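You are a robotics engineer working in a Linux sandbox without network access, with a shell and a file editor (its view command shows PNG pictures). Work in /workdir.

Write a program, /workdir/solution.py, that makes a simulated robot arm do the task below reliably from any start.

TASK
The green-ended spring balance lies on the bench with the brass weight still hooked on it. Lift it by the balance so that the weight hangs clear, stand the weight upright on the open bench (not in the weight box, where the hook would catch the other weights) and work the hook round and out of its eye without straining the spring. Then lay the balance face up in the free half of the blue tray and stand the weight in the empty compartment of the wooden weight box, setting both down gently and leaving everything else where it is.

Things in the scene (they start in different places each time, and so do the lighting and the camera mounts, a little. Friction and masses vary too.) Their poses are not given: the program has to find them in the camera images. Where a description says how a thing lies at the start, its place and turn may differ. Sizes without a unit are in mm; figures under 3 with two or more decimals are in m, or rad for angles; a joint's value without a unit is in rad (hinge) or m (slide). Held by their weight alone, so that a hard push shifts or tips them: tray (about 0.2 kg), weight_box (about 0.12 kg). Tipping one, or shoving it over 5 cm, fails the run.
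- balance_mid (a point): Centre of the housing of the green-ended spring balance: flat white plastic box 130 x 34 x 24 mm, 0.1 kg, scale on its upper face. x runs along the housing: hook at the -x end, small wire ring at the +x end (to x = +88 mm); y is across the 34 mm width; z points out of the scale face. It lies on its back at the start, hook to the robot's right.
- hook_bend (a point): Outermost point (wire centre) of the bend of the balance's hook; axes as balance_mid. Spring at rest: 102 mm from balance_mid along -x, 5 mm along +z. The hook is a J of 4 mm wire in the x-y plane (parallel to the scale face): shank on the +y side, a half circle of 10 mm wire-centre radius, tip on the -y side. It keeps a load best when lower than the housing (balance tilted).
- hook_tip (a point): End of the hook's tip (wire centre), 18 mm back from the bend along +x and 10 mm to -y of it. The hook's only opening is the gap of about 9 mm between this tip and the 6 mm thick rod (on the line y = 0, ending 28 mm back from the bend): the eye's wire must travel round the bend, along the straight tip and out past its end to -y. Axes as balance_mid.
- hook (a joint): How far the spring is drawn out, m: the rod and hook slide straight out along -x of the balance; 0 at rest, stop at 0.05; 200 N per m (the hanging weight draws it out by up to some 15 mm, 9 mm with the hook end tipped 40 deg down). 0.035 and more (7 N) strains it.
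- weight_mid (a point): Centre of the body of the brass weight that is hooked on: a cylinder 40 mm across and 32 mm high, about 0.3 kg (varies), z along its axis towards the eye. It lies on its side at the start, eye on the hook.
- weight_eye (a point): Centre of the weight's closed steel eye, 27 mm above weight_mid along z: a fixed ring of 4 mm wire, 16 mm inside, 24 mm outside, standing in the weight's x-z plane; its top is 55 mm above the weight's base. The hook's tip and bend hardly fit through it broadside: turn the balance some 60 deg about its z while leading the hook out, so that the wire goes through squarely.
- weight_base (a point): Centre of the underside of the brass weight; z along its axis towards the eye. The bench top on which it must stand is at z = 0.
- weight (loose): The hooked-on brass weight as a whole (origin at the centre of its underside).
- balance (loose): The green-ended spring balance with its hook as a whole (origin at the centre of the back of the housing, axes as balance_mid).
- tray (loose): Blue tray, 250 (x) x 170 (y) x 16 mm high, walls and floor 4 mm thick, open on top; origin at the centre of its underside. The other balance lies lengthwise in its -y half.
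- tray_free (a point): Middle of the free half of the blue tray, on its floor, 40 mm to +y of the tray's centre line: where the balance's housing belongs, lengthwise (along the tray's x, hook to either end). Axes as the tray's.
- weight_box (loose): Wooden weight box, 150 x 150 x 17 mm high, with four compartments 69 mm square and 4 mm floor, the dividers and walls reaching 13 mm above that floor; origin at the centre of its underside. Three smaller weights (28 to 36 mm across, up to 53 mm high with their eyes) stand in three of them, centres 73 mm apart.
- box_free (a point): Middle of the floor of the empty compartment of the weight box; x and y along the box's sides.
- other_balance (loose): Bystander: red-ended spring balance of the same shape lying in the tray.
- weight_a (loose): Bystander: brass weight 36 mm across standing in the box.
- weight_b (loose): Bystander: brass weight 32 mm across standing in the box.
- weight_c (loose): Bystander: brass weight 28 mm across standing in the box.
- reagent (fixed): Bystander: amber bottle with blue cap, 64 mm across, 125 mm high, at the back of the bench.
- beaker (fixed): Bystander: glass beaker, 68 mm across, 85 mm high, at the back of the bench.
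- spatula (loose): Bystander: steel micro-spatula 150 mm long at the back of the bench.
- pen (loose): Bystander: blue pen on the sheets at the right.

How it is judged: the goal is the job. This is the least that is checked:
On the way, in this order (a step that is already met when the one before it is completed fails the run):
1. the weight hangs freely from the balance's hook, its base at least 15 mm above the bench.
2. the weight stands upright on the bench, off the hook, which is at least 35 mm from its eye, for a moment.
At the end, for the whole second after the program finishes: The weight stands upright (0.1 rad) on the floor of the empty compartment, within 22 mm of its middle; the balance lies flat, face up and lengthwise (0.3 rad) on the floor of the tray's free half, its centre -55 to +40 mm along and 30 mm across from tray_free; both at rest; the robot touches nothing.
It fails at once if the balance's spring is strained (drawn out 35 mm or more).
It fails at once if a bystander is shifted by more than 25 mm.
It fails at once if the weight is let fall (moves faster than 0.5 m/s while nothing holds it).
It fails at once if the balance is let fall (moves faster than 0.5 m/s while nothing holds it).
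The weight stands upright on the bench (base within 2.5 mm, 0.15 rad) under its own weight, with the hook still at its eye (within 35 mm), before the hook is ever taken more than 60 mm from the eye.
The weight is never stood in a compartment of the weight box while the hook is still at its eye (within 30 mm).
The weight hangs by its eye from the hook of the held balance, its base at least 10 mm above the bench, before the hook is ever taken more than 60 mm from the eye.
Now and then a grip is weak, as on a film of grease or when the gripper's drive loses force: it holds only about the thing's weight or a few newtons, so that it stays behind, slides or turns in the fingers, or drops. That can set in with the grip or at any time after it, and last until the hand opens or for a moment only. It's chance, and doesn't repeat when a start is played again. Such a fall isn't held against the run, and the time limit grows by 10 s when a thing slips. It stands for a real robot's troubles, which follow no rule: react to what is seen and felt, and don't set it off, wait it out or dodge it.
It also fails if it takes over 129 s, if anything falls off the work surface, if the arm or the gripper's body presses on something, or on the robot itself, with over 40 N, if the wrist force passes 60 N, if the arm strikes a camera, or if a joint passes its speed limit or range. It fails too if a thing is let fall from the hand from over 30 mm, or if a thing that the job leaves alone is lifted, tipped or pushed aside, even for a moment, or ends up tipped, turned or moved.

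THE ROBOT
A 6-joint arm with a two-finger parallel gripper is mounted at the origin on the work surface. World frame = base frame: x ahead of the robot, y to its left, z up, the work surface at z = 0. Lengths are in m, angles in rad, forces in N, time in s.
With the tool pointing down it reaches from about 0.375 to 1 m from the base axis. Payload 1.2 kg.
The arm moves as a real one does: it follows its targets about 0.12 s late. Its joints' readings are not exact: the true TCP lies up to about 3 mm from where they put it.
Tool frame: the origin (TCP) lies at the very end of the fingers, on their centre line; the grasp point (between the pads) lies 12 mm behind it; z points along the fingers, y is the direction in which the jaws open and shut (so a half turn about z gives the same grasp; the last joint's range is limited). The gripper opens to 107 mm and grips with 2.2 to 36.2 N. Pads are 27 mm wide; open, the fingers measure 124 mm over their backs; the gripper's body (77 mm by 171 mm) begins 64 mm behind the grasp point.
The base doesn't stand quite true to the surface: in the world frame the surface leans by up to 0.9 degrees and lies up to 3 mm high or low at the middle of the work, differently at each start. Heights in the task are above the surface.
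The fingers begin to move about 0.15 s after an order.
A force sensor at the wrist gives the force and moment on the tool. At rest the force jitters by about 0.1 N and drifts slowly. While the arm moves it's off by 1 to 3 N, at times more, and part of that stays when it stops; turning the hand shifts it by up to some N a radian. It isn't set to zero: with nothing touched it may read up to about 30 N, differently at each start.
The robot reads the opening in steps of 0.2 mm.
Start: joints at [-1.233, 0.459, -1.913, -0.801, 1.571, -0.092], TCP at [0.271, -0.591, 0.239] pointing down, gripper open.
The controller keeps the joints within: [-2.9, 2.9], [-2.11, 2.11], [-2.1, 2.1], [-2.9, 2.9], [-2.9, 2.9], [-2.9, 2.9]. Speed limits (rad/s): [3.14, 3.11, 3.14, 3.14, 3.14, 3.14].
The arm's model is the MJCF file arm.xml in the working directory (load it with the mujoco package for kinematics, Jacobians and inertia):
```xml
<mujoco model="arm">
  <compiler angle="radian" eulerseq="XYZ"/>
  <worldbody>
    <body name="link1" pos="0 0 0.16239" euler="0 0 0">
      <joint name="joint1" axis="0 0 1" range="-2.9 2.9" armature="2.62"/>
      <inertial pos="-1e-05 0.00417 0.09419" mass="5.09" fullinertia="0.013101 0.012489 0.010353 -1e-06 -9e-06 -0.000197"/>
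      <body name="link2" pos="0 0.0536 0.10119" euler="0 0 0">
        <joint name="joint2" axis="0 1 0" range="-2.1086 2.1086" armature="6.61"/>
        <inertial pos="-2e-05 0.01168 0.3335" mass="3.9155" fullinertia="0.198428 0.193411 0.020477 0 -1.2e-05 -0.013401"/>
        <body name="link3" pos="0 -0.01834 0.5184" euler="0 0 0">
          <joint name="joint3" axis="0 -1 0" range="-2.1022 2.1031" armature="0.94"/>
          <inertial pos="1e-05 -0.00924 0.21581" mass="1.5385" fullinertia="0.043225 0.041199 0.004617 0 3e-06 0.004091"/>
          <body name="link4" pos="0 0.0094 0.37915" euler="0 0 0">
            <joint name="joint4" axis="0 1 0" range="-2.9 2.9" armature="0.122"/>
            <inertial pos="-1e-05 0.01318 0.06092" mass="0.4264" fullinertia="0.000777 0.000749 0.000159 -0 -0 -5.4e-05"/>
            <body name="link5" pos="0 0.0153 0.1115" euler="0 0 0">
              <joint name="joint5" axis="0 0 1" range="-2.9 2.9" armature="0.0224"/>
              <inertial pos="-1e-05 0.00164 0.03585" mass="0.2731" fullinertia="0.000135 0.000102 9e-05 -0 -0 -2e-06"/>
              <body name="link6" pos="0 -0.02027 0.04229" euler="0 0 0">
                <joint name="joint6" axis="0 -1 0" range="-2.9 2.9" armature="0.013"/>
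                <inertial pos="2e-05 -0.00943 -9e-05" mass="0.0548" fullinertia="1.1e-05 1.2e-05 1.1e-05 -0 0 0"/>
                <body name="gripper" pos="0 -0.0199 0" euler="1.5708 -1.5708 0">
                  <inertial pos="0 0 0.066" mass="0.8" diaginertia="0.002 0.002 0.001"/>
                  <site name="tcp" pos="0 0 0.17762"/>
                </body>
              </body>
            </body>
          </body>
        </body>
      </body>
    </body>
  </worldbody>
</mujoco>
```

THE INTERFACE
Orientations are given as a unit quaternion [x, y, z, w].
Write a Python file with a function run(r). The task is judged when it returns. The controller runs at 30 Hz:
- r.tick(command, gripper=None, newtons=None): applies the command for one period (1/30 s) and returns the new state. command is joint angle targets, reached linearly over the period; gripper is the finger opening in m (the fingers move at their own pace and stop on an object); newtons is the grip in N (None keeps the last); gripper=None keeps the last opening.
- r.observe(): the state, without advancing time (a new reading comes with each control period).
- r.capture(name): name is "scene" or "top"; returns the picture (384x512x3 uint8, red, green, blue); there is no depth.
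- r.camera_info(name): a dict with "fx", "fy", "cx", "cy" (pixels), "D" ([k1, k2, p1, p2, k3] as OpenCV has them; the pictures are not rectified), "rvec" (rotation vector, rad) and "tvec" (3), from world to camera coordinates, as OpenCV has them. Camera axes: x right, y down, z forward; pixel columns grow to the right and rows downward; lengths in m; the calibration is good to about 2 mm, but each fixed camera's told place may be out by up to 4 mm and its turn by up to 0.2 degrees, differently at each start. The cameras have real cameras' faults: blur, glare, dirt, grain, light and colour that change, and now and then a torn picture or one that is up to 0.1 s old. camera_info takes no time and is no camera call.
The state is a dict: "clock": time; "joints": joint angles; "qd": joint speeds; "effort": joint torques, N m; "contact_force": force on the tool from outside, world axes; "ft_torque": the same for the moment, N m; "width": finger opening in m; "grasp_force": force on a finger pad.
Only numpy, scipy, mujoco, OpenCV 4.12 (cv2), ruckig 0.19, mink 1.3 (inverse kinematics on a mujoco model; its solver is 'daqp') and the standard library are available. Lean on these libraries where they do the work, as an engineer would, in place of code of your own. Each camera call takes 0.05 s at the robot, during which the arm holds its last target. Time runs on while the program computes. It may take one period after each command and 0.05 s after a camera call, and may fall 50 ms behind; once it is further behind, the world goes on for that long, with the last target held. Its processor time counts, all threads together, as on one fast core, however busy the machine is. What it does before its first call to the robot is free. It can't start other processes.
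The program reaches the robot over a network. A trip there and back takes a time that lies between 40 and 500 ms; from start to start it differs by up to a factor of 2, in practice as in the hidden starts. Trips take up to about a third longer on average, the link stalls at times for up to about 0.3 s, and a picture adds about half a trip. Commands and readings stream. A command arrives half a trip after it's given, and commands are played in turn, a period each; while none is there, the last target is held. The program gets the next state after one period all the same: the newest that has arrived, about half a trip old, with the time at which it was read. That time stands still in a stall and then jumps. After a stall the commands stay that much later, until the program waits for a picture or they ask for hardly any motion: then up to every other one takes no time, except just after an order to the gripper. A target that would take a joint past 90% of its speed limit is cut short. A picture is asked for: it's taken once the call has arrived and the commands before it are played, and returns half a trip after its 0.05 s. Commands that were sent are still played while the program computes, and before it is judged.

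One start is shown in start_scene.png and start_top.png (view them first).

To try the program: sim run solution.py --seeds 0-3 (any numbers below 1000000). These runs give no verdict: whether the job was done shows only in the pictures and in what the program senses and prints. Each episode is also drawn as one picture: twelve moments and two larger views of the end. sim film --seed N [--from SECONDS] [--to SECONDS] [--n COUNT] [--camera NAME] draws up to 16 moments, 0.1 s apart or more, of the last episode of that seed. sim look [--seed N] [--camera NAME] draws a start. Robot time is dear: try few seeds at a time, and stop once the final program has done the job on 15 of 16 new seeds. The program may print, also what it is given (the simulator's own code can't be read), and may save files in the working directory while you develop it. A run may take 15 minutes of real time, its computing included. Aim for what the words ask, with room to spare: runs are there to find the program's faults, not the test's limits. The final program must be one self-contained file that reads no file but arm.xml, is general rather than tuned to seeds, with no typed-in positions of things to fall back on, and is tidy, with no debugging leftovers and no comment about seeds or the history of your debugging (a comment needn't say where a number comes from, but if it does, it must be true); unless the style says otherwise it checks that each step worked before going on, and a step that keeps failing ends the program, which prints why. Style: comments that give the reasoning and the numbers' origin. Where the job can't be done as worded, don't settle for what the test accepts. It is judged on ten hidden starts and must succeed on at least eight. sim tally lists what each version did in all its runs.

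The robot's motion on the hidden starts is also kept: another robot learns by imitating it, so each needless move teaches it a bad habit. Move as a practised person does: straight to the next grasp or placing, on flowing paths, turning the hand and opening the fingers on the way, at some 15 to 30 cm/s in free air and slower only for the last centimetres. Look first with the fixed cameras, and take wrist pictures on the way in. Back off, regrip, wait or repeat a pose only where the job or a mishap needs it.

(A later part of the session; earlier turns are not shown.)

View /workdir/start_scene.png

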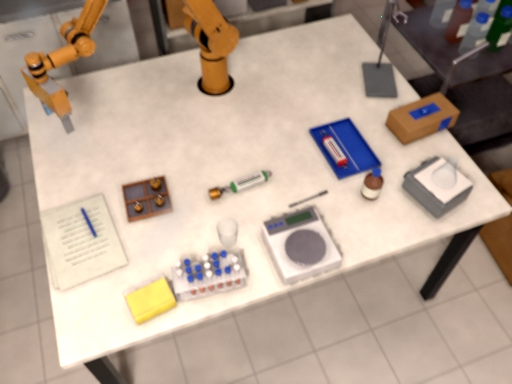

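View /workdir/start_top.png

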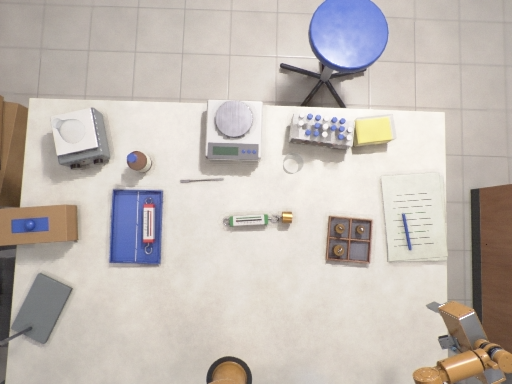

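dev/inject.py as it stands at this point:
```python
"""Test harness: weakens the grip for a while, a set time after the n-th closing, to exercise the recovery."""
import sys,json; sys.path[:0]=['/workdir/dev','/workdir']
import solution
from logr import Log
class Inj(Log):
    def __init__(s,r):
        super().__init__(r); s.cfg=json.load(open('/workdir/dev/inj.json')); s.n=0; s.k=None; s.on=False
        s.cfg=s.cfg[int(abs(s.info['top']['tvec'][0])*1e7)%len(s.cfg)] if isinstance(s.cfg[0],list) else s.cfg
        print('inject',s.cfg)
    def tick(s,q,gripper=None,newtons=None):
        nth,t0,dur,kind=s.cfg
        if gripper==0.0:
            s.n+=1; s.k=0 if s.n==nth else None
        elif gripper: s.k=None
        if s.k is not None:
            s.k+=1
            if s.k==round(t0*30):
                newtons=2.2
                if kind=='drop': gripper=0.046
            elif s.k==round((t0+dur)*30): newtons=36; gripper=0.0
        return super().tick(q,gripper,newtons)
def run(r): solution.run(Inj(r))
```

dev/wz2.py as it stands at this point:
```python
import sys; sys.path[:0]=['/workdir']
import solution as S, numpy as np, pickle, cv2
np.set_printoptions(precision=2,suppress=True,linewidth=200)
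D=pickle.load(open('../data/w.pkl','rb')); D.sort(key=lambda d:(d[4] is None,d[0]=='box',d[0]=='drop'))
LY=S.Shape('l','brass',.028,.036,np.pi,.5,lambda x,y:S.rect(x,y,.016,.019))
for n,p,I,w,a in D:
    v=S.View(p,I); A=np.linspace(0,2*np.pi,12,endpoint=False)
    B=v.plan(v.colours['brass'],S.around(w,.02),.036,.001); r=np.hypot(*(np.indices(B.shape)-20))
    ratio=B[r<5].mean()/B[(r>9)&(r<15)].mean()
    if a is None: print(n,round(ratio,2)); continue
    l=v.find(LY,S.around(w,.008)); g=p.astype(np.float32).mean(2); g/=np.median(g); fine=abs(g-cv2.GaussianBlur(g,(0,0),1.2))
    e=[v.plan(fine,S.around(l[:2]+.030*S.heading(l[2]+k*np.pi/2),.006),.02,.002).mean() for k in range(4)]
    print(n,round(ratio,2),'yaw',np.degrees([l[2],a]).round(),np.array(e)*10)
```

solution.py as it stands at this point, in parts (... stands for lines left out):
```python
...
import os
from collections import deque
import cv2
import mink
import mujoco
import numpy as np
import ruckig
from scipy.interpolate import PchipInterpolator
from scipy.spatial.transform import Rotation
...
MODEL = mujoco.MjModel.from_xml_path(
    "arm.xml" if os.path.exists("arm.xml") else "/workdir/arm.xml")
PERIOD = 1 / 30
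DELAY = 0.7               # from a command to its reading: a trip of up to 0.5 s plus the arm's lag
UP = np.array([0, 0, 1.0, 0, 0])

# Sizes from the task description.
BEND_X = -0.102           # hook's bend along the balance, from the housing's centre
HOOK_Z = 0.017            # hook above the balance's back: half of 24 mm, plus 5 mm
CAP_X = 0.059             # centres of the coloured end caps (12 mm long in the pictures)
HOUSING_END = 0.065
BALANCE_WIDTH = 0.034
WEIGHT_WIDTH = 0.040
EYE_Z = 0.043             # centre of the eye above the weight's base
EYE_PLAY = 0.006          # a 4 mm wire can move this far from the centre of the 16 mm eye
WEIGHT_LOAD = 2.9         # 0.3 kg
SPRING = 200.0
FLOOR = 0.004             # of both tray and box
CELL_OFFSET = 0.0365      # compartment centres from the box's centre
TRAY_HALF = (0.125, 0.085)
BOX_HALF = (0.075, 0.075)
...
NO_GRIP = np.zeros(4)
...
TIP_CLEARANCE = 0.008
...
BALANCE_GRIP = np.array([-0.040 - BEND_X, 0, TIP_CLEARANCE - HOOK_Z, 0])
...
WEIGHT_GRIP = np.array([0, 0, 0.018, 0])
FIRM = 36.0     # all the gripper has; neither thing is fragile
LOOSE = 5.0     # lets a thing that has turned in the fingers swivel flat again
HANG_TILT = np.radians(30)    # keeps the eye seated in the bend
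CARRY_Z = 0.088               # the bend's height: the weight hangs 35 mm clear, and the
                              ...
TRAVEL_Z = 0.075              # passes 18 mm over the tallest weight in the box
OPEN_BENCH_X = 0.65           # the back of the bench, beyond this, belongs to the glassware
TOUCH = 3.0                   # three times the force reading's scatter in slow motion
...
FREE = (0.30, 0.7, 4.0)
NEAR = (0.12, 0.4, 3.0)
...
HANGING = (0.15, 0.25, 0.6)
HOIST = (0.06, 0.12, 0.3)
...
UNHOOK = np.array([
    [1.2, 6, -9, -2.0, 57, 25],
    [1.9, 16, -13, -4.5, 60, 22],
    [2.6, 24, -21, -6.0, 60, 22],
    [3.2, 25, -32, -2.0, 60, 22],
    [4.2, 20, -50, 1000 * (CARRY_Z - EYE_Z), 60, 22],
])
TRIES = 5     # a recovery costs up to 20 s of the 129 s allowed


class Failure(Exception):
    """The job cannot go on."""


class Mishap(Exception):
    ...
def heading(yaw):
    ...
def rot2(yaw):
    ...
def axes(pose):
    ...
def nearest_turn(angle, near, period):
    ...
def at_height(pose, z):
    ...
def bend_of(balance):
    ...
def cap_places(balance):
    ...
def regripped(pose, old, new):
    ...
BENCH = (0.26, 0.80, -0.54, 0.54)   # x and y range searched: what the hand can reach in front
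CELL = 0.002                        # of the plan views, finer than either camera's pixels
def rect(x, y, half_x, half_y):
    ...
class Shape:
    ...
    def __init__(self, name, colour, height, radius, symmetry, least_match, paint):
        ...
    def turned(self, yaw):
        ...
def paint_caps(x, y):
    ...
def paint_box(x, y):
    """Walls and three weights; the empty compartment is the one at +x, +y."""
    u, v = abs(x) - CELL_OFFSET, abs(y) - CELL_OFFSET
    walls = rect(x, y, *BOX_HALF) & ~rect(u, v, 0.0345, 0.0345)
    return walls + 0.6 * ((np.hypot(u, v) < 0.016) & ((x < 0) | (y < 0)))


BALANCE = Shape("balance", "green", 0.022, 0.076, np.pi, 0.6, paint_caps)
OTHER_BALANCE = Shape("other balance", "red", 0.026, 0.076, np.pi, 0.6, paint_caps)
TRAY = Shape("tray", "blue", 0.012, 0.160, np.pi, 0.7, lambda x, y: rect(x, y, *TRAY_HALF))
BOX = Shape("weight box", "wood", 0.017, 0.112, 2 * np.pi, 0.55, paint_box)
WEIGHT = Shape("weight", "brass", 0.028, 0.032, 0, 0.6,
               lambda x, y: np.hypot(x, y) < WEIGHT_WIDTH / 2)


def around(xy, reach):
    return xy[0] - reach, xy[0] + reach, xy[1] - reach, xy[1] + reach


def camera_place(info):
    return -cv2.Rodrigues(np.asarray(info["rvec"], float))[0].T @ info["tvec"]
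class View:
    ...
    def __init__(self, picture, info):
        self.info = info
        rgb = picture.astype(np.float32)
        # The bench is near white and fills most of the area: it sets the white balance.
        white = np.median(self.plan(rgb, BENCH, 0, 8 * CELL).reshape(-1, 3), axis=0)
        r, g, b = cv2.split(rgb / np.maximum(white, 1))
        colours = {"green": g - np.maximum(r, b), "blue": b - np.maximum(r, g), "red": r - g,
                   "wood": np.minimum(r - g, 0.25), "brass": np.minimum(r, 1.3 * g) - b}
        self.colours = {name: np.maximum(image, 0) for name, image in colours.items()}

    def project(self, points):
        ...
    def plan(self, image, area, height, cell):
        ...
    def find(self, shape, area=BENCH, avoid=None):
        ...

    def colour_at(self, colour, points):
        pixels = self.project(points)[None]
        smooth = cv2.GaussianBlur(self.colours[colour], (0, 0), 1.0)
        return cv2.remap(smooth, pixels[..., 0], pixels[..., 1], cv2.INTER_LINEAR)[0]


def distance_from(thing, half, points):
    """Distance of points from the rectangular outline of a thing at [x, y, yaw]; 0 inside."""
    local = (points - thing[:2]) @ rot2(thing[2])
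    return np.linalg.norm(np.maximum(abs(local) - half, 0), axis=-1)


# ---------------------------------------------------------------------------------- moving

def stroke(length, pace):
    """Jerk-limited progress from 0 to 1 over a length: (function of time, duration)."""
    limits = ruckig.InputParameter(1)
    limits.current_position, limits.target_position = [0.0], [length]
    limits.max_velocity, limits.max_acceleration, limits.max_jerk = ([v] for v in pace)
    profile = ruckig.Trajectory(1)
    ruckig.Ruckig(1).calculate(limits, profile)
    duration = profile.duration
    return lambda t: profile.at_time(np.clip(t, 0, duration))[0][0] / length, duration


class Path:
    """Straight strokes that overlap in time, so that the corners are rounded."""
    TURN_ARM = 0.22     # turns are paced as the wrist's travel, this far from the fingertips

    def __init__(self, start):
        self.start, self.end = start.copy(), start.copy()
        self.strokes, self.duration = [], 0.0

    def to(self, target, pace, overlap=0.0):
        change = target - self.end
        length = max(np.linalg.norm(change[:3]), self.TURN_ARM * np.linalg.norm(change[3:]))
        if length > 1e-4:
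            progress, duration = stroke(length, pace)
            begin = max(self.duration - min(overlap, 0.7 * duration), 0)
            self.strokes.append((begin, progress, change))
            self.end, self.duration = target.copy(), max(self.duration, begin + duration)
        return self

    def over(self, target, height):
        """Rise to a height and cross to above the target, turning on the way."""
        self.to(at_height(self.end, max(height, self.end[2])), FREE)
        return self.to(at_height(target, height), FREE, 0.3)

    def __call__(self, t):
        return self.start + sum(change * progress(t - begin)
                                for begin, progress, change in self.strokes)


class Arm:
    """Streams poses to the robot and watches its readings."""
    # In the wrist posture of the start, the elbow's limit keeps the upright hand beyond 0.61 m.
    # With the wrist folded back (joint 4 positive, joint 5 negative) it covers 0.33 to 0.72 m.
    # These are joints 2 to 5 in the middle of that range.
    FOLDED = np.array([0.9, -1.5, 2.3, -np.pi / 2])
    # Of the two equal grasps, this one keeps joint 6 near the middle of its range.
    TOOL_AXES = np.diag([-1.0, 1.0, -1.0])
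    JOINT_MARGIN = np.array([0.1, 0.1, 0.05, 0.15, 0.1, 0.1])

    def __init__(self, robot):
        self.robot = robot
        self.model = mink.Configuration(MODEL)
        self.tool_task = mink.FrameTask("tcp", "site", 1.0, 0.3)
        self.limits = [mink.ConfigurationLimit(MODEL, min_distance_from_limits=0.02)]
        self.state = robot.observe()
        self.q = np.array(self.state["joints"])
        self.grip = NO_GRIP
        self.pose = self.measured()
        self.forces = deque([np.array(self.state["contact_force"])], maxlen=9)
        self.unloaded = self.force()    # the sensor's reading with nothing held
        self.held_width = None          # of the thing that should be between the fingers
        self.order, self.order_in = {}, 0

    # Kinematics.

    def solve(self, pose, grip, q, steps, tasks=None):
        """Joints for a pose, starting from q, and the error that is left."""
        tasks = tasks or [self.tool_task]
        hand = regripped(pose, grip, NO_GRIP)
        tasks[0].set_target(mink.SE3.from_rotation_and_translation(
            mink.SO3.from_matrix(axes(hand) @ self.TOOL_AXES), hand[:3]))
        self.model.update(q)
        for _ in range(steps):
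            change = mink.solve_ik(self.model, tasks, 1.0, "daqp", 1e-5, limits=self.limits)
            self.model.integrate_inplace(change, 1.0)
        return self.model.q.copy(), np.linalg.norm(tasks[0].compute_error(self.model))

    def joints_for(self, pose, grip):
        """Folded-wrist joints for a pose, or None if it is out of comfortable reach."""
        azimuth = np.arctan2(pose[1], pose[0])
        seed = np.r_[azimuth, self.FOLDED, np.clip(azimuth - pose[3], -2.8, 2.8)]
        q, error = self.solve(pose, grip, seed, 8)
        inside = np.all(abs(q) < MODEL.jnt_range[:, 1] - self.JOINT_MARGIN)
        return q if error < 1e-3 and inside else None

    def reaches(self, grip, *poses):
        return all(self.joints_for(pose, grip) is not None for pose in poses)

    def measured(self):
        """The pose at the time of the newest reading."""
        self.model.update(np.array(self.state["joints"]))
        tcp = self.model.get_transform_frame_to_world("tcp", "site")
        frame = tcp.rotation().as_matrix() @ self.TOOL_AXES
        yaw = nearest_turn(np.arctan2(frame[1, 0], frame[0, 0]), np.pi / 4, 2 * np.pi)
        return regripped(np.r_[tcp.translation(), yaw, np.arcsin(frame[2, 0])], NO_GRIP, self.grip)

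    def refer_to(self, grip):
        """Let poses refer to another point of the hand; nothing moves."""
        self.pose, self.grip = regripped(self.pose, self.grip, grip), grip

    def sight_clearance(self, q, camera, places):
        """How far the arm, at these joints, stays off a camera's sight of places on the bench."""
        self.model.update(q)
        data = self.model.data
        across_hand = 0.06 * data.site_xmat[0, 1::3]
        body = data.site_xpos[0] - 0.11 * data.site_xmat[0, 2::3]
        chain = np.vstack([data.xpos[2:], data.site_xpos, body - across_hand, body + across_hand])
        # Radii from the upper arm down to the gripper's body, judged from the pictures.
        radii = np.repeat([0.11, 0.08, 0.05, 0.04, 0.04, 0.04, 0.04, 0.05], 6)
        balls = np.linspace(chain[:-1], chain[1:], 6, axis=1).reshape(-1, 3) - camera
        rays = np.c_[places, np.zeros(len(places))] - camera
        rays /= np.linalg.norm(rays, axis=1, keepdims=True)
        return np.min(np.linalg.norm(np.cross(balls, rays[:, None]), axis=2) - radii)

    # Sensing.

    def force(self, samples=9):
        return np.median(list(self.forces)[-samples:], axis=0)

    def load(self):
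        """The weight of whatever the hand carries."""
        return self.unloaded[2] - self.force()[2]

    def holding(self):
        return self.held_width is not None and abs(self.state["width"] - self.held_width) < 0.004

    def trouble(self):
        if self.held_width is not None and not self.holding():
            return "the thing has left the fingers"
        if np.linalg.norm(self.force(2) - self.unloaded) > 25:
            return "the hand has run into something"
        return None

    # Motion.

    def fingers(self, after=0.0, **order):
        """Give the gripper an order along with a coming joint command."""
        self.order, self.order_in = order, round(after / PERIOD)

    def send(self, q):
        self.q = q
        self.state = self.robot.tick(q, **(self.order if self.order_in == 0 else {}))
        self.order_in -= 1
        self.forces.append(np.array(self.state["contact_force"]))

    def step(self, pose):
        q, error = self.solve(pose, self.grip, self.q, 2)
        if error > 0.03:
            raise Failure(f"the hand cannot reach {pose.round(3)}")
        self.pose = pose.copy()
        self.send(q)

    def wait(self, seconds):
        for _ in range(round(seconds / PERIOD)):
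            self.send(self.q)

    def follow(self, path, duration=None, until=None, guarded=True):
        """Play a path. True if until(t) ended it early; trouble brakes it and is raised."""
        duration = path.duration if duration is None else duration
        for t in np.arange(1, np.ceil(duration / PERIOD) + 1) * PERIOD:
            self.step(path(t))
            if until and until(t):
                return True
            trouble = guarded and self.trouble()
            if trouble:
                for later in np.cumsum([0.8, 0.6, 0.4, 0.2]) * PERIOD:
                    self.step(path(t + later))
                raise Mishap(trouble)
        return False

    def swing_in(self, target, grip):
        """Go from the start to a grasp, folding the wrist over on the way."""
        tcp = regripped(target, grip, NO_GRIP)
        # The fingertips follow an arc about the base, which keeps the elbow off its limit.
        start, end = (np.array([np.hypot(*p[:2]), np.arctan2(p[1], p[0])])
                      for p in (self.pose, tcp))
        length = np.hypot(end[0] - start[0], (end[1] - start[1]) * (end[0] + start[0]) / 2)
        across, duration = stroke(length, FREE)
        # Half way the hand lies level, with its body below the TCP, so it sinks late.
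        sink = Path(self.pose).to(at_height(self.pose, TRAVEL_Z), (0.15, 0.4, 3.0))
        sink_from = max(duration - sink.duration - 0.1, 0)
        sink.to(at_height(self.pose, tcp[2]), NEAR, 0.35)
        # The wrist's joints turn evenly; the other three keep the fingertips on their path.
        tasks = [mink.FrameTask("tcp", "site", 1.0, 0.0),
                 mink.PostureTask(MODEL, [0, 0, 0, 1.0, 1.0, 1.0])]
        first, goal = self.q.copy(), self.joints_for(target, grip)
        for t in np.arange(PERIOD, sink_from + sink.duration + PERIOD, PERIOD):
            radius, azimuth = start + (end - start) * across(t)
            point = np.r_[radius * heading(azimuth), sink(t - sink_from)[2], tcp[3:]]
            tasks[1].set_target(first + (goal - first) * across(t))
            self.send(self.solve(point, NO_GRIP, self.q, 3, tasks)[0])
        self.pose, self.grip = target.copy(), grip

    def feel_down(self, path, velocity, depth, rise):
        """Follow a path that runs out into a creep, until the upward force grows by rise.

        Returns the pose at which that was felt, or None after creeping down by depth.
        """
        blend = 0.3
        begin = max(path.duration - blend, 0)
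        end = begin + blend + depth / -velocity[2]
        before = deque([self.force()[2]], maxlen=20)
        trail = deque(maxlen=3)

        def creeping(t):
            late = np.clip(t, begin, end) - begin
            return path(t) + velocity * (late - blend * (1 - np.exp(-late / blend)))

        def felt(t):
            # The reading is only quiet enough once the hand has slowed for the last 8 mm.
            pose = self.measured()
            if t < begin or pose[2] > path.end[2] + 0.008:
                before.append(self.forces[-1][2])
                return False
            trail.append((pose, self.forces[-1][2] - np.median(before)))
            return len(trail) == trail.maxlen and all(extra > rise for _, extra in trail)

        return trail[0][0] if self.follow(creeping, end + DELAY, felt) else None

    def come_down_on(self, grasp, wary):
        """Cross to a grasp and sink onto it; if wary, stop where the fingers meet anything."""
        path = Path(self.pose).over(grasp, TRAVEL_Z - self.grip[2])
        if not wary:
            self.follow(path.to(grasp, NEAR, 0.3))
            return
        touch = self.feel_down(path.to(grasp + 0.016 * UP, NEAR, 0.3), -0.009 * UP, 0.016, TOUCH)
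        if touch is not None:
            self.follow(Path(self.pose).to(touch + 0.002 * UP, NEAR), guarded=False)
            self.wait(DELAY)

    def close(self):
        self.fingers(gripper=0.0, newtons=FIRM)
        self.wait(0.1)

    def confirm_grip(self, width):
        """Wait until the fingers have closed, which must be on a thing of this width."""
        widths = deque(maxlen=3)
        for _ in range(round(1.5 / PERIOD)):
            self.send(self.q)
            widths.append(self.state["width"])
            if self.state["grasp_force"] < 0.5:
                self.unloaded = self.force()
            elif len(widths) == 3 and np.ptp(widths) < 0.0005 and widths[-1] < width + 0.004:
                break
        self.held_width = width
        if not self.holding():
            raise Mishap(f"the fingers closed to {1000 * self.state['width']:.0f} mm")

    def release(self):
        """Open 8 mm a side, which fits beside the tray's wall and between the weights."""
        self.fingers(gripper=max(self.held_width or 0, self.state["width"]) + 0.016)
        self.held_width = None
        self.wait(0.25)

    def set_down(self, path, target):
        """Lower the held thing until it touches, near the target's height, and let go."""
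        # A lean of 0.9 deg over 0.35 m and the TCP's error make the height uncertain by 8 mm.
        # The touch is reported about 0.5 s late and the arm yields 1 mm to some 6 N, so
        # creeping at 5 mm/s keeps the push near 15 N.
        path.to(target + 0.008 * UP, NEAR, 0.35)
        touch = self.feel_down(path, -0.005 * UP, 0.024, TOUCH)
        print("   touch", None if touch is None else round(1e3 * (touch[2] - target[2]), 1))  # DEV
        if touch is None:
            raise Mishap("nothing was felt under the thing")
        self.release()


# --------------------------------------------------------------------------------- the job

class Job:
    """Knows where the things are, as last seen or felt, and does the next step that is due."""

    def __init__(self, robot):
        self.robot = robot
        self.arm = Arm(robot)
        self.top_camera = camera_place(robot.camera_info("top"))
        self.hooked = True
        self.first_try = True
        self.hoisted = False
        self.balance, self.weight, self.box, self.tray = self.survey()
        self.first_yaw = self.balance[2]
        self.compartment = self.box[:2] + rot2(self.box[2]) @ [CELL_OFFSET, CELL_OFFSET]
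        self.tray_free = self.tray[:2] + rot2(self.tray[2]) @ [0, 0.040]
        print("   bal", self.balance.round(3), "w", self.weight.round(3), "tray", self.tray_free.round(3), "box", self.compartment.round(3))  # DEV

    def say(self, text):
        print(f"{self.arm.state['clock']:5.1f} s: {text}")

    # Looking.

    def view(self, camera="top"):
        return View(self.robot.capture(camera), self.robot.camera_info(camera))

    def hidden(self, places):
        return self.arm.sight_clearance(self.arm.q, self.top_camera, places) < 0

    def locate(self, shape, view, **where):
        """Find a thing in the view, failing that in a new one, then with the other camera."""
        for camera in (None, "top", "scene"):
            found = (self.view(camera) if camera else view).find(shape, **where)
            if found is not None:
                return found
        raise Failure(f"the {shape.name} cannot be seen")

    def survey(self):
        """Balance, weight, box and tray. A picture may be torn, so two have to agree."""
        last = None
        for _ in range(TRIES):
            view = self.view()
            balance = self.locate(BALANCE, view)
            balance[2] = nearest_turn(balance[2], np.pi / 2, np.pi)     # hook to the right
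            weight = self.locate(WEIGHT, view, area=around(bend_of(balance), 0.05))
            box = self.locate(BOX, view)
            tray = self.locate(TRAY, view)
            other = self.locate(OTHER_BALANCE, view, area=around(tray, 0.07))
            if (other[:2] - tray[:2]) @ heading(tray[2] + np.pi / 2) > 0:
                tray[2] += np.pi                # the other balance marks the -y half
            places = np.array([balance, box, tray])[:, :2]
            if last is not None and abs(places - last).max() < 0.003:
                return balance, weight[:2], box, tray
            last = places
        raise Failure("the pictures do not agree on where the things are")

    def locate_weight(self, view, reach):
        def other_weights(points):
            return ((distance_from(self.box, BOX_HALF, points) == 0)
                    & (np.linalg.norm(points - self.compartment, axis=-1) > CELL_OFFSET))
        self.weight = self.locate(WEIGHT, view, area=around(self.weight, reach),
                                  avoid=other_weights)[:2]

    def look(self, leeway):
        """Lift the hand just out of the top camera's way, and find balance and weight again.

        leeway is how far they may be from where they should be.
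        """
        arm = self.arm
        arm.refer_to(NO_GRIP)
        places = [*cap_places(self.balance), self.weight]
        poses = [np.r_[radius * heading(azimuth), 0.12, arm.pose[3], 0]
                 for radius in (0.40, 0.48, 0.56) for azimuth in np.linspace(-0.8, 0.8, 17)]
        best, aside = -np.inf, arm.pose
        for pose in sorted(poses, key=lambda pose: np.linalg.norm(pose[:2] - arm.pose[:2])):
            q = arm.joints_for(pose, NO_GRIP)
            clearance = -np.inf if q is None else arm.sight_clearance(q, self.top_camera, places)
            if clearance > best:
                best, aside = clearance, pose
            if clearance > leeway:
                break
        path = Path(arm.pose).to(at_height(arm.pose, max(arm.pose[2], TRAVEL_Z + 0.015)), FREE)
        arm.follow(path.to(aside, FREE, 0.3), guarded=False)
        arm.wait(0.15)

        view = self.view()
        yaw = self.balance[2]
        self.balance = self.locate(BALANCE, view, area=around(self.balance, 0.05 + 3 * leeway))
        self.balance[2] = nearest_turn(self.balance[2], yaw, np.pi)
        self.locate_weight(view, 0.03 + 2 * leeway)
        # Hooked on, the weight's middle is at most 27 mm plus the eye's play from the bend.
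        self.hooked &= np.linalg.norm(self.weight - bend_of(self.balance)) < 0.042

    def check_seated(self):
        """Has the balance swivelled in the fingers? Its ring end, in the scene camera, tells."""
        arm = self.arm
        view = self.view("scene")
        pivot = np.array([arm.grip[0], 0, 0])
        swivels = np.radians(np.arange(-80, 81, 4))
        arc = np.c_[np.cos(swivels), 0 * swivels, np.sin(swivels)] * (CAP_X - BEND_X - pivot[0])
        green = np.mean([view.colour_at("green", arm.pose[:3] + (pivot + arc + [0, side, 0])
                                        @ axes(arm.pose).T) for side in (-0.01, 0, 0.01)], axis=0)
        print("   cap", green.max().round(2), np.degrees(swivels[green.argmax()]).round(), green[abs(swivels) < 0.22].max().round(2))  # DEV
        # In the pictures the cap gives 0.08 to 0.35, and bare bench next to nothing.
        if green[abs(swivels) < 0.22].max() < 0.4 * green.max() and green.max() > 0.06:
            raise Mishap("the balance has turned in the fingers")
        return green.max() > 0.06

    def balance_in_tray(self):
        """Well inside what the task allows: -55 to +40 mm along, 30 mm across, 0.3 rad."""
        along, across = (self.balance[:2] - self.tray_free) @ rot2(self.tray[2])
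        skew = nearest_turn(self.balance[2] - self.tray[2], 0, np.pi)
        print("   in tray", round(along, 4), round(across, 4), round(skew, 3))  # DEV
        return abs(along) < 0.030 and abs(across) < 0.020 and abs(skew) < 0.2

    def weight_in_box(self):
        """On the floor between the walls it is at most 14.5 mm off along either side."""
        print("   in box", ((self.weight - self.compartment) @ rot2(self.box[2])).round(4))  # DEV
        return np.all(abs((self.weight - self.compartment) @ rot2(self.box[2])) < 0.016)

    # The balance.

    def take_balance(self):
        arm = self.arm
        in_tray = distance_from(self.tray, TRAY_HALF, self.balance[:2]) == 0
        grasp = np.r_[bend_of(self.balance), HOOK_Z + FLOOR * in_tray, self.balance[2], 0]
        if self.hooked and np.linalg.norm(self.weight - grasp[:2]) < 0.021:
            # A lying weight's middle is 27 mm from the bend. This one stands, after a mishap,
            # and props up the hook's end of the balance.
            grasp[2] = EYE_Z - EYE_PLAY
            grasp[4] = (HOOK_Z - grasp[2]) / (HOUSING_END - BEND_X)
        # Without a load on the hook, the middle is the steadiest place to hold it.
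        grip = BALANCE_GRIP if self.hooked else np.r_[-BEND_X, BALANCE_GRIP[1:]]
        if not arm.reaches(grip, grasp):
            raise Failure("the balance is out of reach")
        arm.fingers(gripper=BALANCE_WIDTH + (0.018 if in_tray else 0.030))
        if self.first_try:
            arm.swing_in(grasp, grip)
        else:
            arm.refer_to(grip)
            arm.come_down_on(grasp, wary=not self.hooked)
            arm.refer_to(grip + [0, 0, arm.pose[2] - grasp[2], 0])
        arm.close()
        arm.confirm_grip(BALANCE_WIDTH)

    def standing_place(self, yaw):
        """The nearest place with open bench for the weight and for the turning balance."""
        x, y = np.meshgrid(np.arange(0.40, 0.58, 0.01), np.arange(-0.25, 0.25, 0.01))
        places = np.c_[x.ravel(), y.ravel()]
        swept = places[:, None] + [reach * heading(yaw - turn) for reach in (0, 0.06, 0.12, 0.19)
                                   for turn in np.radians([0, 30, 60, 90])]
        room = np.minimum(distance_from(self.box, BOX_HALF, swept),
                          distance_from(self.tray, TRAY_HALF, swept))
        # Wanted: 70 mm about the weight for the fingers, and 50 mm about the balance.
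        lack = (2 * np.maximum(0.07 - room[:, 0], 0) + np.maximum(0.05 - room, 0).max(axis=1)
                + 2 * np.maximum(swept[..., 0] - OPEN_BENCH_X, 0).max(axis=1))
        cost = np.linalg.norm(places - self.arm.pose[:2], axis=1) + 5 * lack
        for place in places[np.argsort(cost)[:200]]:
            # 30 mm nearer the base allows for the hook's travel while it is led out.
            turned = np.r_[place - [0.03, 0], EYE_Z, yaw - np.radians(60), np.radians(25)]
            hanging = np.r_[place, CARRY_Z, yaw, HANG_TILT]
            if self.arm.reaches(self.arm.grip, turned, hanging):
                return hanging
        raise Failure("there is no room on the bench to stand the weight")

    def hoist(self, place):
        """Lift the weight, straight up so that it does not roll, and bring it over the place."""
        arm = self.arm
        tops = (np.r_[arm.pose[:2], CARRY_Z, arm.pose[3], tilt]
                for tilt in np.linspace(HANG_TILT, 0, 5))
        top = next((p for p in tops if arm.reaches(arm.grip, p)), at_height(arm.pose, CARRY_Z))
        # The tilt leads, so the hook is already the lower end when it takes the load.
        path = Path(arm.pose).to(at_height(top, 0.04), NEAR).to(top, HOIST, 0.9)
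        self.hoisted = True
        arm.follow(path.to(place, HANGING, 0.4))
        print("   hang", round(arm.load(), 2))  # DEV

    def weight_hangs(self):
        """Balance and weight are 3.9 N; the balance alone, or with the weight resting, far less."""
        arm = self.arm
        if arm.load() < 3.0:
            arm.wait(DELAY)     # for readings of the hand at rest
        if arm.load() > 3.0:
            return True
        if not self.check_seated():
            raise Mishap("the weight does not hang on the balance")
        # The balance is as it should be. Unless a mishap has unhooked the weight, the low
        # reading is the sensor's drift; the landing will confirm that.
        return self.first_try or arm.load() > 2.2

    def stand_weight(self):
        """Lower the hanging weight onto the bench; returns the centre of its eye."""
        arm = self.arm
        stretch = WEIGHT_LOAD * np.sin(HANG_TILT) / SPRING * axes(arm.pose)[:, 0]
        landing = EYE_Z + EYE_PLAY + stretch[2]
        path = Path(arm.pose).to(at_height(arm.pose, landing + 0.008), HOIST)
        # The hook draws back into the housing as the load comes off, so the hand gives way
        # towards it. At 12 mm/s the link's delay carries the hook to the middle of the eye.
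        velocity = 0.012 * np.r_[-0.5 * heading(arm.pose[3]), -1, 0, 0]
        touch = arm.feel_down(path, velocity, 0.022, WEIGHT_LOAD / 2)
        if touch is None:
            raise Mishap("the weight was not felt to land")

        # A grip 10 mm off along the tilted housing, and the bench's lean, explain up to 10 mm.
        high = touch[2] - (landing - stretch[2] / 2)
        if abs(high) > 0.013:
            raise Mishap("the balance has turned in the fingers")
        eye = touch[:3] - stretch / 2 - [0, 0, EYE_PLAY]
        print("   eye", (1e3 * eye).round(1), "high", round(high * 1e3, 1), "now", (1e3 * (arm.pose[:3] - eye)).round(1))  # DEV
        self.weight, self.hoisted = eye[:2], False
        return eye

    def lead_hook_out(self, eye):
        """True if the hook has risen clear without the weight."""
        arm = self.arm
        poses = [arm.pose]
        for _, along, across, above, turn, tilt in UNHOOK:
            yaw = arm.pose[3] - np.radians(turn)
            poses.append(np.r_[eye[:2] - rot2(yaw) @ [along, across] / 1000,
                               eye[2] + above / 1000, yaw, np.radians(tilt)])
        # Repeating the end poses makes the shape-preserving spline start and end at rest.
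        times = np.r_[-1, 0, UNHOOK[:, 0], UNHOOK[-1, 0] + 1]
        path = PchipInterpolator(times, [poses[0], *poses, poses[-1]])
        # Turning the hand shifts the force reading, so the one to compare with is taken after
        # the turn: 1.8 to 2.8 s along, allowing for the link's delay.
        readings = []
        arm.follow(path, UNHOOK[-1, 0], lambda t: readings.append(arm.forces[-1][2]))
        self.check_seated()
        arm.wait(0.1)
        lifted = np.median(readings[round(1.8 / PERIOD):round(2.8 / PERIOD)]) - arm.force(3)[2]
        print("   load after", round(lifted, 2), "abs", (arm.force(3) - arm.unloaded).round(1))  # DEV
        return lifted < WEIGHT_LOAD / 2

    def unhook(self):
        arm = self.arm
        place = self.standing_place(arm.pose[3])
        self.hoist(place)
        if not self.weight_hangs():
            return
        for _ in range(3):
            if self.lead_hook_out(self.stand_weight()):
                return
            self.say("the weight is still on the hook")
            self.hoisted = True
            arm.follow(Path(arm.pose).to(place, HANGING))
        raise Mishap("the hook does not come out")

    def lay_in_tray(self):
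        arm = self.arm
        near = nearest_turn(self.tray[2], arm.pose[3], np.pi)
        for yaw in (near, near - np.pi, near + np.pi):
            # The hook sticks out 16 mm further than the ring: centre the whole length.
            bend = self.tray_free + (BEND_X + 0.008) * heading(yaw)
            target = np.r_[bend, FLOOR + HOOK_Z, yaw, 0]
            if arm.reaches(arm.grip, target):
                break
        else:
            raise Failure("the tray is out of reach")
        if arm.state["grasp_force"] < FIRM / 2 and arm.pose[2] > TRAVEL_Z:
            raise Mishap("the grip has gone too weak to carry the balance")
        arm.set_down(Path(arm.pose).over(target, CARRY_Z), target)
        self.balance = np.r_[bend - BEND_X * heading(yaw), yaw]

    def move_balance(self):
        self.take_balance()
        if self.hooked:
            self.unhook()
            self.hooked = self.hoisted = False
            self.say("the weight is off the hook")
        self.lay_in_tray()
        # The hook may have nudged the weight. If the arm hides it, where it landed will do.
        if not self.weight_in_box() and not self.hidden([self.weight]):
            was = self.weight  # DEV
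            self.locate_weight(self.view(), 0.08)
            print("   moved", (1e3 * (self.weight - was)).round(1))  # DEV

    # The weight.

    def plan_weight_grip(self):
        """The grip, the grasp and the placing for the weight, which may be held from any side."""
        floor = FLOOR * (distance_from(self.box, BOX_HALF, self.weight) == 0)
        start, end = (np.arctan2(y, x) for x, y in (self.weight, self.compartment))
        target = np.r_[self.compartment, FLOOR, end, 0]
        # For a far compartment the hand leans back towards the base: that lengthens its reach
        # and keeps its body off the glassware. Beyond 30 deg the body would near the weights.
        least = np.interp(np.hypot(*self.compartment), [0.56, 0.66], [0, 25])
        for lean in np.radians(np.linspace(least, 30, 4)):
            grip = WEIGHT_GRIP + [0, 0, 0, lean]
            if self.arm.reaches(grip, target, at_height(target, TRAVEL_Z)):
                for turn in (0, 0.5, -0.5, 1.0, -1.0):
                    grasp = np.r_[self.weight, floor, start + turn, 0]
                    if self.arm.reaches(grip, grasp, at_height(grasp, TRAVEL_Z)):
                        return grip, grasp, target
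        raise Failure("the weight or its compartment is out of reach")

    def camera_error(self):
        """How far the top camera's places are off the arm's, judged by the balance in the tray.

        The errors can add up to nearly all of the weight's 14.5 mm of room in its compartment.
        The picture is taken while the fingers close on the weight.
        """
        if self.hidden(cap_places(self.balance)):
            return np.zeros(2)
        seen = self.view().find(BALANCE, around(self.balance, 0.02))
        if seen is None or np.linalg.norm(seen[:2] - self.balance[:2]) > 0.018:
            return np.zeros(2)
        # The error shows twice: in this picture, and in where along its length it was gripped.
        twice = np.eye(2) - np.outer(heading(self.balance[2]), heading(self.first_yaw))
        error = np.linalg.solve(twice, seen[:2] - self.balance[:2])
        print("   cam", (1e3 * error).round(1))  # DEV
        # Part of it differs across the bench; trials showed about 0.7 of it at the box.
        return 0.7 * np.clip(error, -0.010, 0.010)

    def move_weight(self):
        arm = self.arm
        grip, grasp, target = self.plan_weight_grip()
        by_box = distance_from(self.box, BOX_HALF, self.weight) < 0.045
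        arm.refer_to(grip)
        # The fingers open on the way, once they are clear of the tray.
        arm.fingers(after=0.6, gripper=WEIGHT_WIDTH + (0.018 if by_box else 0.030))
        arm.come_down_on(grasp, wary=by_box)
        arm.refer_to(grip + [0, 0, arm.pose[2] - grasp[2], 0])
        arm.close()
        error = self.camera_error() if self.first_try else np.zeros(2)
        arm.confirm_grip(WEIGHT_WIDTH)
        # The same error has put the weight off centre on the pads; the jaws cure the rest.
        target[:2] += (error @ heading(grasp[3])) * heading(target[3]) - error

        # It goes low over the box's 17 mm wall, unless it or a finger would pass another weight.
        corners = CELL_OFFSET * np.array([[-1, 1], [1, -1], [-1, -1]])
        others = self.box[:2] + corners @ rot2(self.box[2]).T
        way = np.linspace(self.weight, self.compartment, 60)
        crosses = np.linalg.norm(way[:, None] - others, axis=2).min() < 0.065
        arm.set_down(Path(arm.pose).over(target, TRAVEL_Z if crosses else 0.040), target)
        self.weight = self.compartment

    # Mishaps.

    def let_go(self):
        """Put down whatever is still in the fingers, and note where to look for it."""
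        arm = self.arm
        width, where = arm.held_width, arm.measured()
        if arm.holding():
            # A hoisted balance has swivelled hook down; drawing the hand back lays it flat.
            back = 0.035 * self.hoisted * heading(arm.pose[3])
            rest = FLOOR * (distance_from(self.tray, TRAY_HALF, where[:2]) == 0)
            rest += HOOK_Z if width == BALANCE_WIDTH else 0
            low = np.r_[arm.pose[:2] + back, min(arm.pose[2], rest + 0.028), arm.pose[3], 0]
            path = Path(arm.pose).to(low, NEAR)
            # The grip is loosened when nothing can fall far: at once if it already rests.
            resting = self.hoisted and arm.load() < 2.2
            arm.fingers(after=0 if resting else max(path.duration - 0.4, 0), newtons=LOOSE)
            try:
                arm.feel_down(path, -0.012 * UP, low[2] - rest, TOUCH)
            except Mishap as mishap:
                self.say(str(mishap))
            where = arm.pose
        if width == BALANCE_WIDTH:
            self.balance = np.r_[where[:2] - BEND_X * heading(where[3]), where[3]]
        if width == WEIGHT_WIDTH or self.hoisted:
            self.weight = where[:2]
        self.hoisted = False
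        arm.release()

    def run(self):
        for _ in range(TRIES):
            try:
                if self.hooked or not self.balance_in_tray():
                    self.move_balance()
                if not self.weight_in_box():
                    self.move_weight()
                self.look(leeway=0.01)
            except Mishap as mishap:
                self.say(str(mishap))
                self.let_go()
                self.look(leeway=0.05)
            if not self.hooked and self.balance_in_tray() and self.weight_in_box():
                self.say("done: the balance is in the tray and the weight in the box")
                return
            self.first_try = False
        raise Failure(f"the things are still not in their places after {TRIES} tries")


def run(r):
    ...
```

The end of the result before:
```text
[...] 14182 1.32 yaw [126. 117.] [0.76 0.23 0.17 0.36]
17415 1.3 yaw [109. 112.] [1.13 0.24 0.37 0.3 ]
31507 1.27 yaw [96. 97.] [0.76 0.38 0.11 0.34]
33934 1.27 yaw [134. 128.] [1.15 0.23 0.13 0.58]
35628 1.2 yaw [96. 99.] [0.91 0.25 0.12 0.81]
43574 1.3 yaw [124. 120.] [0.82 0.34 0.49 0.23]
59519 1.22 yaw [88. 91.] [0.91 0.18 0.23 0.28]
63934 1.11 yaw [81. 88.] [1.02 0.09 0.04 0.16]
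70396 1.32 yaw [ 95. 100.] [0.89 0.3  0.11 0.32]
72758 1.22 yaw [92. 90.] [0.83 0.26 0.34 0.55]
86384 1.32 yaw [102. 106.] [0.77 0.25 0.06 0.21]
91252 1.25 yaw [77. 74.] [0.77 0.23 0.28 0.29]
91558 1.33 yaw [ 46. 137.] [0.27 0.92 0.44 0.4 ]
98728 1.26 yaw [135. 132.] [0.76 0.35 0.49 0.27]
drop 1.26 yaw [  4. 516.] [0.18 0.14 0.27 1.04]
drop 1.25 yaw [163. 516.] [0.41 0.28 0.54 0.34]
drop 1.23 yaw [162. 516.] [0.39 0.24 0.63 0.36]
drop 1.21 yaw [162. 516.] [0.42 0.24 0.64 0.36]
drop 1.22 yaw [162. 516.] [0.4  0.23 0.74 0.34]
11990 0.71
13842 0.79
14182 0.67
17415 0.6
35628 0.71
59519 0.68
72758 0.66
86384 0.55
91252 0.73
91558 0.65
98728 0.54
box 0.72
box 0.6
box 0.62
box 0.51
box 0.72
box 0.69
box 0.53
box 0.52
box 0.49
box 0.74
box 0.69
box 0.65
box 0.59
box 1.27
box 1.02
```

```bash
cd /workdir; python - <<'E'
s=open('solution.py').read()
def rep(a,b):
    global s
    assert s.count(a)==1,a
    s=s.replace(a,b)
rep('''               lambda x, y: np.hypot(x, y) < WEIGHT_WIDTH / 2)
''','''               lambda x, y: np.hypot(x, y) < WEIGHT_WIDTH / 2)
LYING_WEIGHT = Shape("lying weight", "brass", 0.028, 0.036, np.pi, 0.5,
                     lambda x, y: rect(x, y, WEIGHT_HEIGHT / 2, WEIGHT_WIDTH / 2))
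''')
rep("WEIGHT_WIDTH = 0.040\n","WEIGHT_WIDTH = 0.040\nWEIGHT_HEIGHT = 0.032\n")
rep('''        self.colours = {name''','''        self.red = r
        self.colours = {name''')
rep('''

def distance_from(''','''
    def fallen_towards(self, place):
        """Which way the eye of the weight at this place points if it lies; None if it stands."""
        # A standing weight's eye dims its middle, in colour or, under glare, in brightness.
        # In the pictures that came to 0.8 of the rim or less, and 1.0 or more for a lying one.
        radius = np.hypot(*(np.indices((41, 41)) - 20))
        for image in (self.colours["brass"], self.red):
            top = self.plan(image, around(place, 0.020), 0.036, 0.001)
            if top[radius < 5].mean() < 0.9 * top[(radius > 9) & (radius < 15)].mean():
                return None
        outline = self.find(LYING_WEIGHT, around(place, 0.008))
        if outline is None:
            return None
        # The outline is nearly square; of its four sides, the eye's shows the finest detail.
        detail = abs(self.red - cv2.GaussianBlur(self.red, (0, 0), 1.2))
        return max(outline[2] + np.arange(4) * np.pi / 2, key=lambda side: self.plan(
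            detail, around(outline[:2] + 0.030 * heading(side), 0.006), 0.020, CELL).mean())


def distance_from(''')
rep('''                                  avoid=other_weights)[:2]
''','''                                  avoid=other_weights)[:2]
        # One that was set down in the box by feel stands; glare there would only mislead.
        placed = self.placed and self.weight_in_box()
        self.fallen = None if placed else view.fallen_towards(self.weight)
''')
rep('''        self.hooked = True
        self.first_try = True
        self.hoisted = False
''','''        self.first_try = True
        self.hooked = True      # the weight is on the hook
        self.hoisted = False    # the weight should be hanging from the hook
        self.fallen = None      # which way the weight's eye points, if it lies on its side
        self.placed = False     # the weight has been set down in the box
''')
a=s.index("        # It goes low over the box's"); b=s.index("    # Mishaps.")
s=s[:a]+'''        arm.set_down(self.carry_weight(target), target)
        self.weight, self.placed = self.compartment, True

    def carry_weight(self, target):
        """The path to above a target: low, and up only to pass over the other weights."""
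        low = 0.040     # well over the box's wall and the balances in the tray
        corners = CELL_OFFSET * np.array([[-1, 1], [1, -1], [-1, -1]])
        others = self.box[:2] + corners @ rot2(self.box[2]).T
        path = Path(self.arm.pose).over(at_height(target, low), target[2] + low)
        times = np.arange(0, path.duration, PERIOD)
        way = np.array([path(t)[:2] for t in times])
        # 65 mm: the largest of them, a finger beside the carried one, and 10 mm to spare.
        near = np.linalg.norm(way[:, None] - others, axis=2).min(axis=1) < 0.065
        if near.any():
            # The climb takes 0.6 s; its tail end may fall into the spare distance.
            path.add((TRAVEL_Z - low) * UP, FREE, max(times[near.argmax()] - 0.6, 0))
        return path

    def right_weight(self):
        """Stand a fallen weight up again, by a quarter turn about the jaws' axis."""
        arm = self.arm
        if distance_from(self.box, BOX_HALF, self.weight) == 0:
            raise Failure("the weight has fallen on its side in the box")
        yaw = nearest_turn(self.fallen, np.arctan2(self.weight[1], self.weight[0]), np.pi)
        eye_side = np.sign(np.cos(self.fallen - yaw))
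        # Poses refer to the weight's axis, 3 mm towards the eye: that leaves the tilted
        # fingertips 6 mm above the bench both when it lies and when it stands.
        grip = np.array([0, 0, -0.006, 0])
        grasp = np.r_[self.weight + 0.003 * heading(self.fallen), WEIGHT_WIDTH / 2, yaw, 0]
        if not arm.reaches(grip, grasp):
            raise Failure("the fallen weight is out of reach")
        arm.refer_to(grip)
        arm.fingers(after=0.3, gripper=WEIGHT_WIDTH + 0.024)
        arm.come_down_on(grasp, wary=True)
        arm.close()
        arm.confirm_grip(WEIGHT_WIDTH)

        # The hand needs room and reach to lean 45 deg each way, so the weight is first laid
        # on the freest part of the bench, square to the arm.
        places = np.c_[np.full(21, 0.5), np.linspace(-0.2, 0.2, 21)]
        place = places[np.argmax(self.room(places))]
        across = nearest_turn(np.arctan2(place[1], place[0]) + np.pi / 2, yaw, np.pi)
        lying = np.r_[place, WEIGHT_WIDTH / 2, across, 0]
        arm.set_down(self.carry_weight(lying), lying)
        self.weight = place

        lean = eye_side * np.array([0, 0, 0, 0, np.pi / 4])
        arm.follow(Path(arm.pose).to(at_height(lying, arm.pose[2] + 0.003) - lean, NEAR))
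        arm.close()
        arm.confirm_grip(WEIGHT_WIDTH)
        standing = at_height(lying, WEIGHT_HEIGHT / 2 + 0.003) + lean
        arm.set_down(Path(arm.pose).over(standing, 0.045), standing)

'''+s[b:]
rep('''    def to(self, target, pace, overlap=0.0):
        change = target - self.end
        length = max(np.linalg.norm(change[:3]), self.TURN_ARM * np.linalg.norm(change[3:]))
        if length > 1e-4:
            progress, duration = stroke(length, pace)
            begin = max(self.duration - min(overlap, 0.7 * duration), 0)
            self.strokes.append((begin, progress, change))
            self.end, self.duration = target.copy(), max(self.duration, begin + duration)
        return self
''','''    def add(self, change, pace, begin):
        length = max(np.linalg.norm(change[:3]), self.TURN_ARM * np.linalg.norm(change[3:]))
        if length > 1e-4:
            progress, duration = stroke(length, pace)
            self.strokes.append((begin, progress, change))
            self.end, self.duration = self.end + change, max(self.duration, begin + duration)
        return self

    def to(self, target, pace, overlap=0.0):
        return self.add(target - self.end, pace, max(self.duration - overlap, 0))
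''')
rep("over(at_height(target, low), target[2] + low)","over(target, target[2] + low - FLOOR)")
rep('''        room = np.minimum(distance_from(self.box, BOX_HALF, swept),
                          distance_from(self.tray, TRAY_HALF, swept))
''','''        room = self.room(swept)
''')
rep('''    def balance_in_tray(self):''','''    def room(self, points):
        """Distance of points on the bench from the box and the tray."""
        return np.minimum(distance_from(self.box, BOX_HALF, points),
                          distance_from(self.tray, TRAY_HALF, points))

    def balance_in_tray(self):''')
rep('''                if not self.weight_in_box():
                    self.move_weight()
''','''                if self.fallen is not None:
                    self.right_weight()
                elif not self.weight_in_box():
                    self.move_weight()
''')
rep('''            if not self.hooked and self.balance_in_tray() and self.weight_in_box():''','''            if self.fallen is None and self.weight_in_box() and self.balance_in_tray():''')
rep('''            rest += HOOK_Z if width == BALANCE_WIDTH else 0
''','''            rest += TIP_CLEARANCE - arm.grip[2]
''')
rep("TRIES = 5     # a recovery costs up to 20 s of the 129 s allowed","TRIES = 6     # the job takes about 33 s and a recovery about 15 s, of 129 s allowed")
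open('solution.py','w').write(s)
E
cd dev; cat > wz3.py <<'E'
import sys; sys.path[:0]=['/workdir']
import solution as S, numpy as np, pickle
D=pickle.load(open('../data/w.pkl','rb')); D.sort(key=lambda d:(d[4] is None,d[0]=='box',d[0]=='drop'))
for n,p,I,w,a in D:
    v=S.View(p,I); r=np.hypot(*(np.indices((41,41))-20)); o=[]
    for im in(v.colours['brass'],v.red):
        B=v.plan(im,S.around(w,.02),.036,.001); o.append(round(float(B[r<5].mean()/B[(r>9)&(r<15)].mean()),2))
    f=v.fallen_towards(w); print(n,o,None if f is None else round(np.degrees(f)),None if a is None else round(np.degrees(a)),end=' | ')
E
python wz3.py; cd ..; t(){ echo "$1" > dev/inj.json; sim run dev/inject.py --seeds $2 | grep -v -e "in box" -e "in tray" -e "^  printed"; }; echo;  t '[2,1.2,0.4,"drop"]' 12; t '[2,1.35,0.3,"drop"]' 13
```

```text
11990 [1.3, 1.24] 87 82 | 13842 [1.17, 1.09] 112 108 | 14182 [1.32, 1.28] 126 117 | 17415 [1.3, 1.18] 109 112 | 31507 [1.27, 1.18] 95 97 | 33934 [1.27, 1.22] 137 128 | 35628 [1.2, 1.14] 97 99 | 43574 [1.3, 1.21] 125 120 | 59519 [1.22, 1.13] 88 91 | 63934 [1.11, 1.05] 81 88 | 70396 [1.32, 1.29] 95 100 | 72758 [1.22, 1.15] 91 90 | 86384 [1.32, 1.19] 101 106 | 91252 [1.25, 1.21] 78 74 | 91558 [1.33, 1.24] 134 137 | 98728 [1.26, 1.17] 135 132 | drop [1.26, 1.22] 274 516 | drop [1.25, 1.14] 344 516 | drop [1.23, 1.14] 342 516 | drop [1.21, 1.13] 343 516 | drop [1.22, 1.12] 342 516 | 11990 [0.71, 0.85] None None | 13842 [0.79, 0.86] None None | 14182 [0.67, 0.79] None None | 17415 [0.6, 0.91] None None | 35628 [0.71, 0.9] None None | 59519 [0.68, 1.1] None None | 72758 [0.66, 0.95] None None | 86384 [0.55, 0.88] None None | 91252 [0.73, 0.84] None None | 91558 [0.65, 0.85] None None | 98728 [0.54, 0.95] None None | box [0.72, 1.0] None None | box [0.6, 0.99] None None | box [0.62, 0.84] None None | box [0.51, 0.87] None None | box [0.72, 0.87] None None | box [0.69, 0.82] None None | box [0.53, 0.67] None None | box [0.52, 0.7] None None | box [0.49, 0.95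] None None | box [0.74, 0.93] None None | box [0.69, 0.8] None None | box [0.65, 0.87] None None | box [0.59, 0.81] None None | box [1.27, 0.89] None None | box [1.02, 0.86] None None | 
seed 12: ran (38.3 s, 0.47 s of it while the program computed)
  peaks (forces smoothed over 0.04 s; joint_speed as a share of its limit): {'wrist_N': 13.76, 'joint_speed': 0.42}
    /workdir/data/log_33934.pkl
    inject [2, 1.2, 0.4, 'drop']
       bal [0.474 0.149 2.239] w [0.552 0.046] tray [ 0.568 -0.327] box [0.553 0.396]
       hang 3.85
       eye [494.4  14.3  44.8] high 1.8 now [-0.5  0.6  2.9]
       cap 0.16 -8.0 0.16
       load after -0.29 abs [ 0.1  0.2 -0.5]
     16.3 s: the weight is off the hook
       touch 5.8
       moved [1.6 0.9]
       cam [0.9 1.5]
     25.1 s: the thing has left the fingers
       touch -1.3
     36.3 s: done: the balance is in the tray and the weight in the box
seed 12 drawn, picture: /workdir/pics/film_40_12.png
1 run
seed 13: ran (38.53 s, 0.47 s of it while the program computed)
  peaks (forces smoothed over 0.04 s; joint_speed as a share of its limit): {'wrist_N': 12.87, 'joint_speed': 0.51}
    /workdir/data/log_43574.pkl
    inject [2, 1.35, 0.3, 'drop']
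       bal [ 0.533 -0.06   2.094] w [ 0.6   -0.174] tray [ 0.566 -0.359] box [0.579 0.277]
       hang 3.68
       eye [ 483.5 -156.1   45.2] high 2.2 now [-0.1  0.2  1.8]
       cap 0.2 0.0 0.2
       load after 0.33 abs [ 0.3 -0.  -1. ]
     15.6 s: the weight is off the hook
       touch -0.1
       moved [1.6 0.6]
       cam [ 1.  -0.9]
     25.6 s: the thing has left the fingers
       touch 0.9
     36.7 s: done: the balance is in the tray and the weight in the box
seed 13 drawn, picture: /workdir/pics/film_41_13.png
1 run
```

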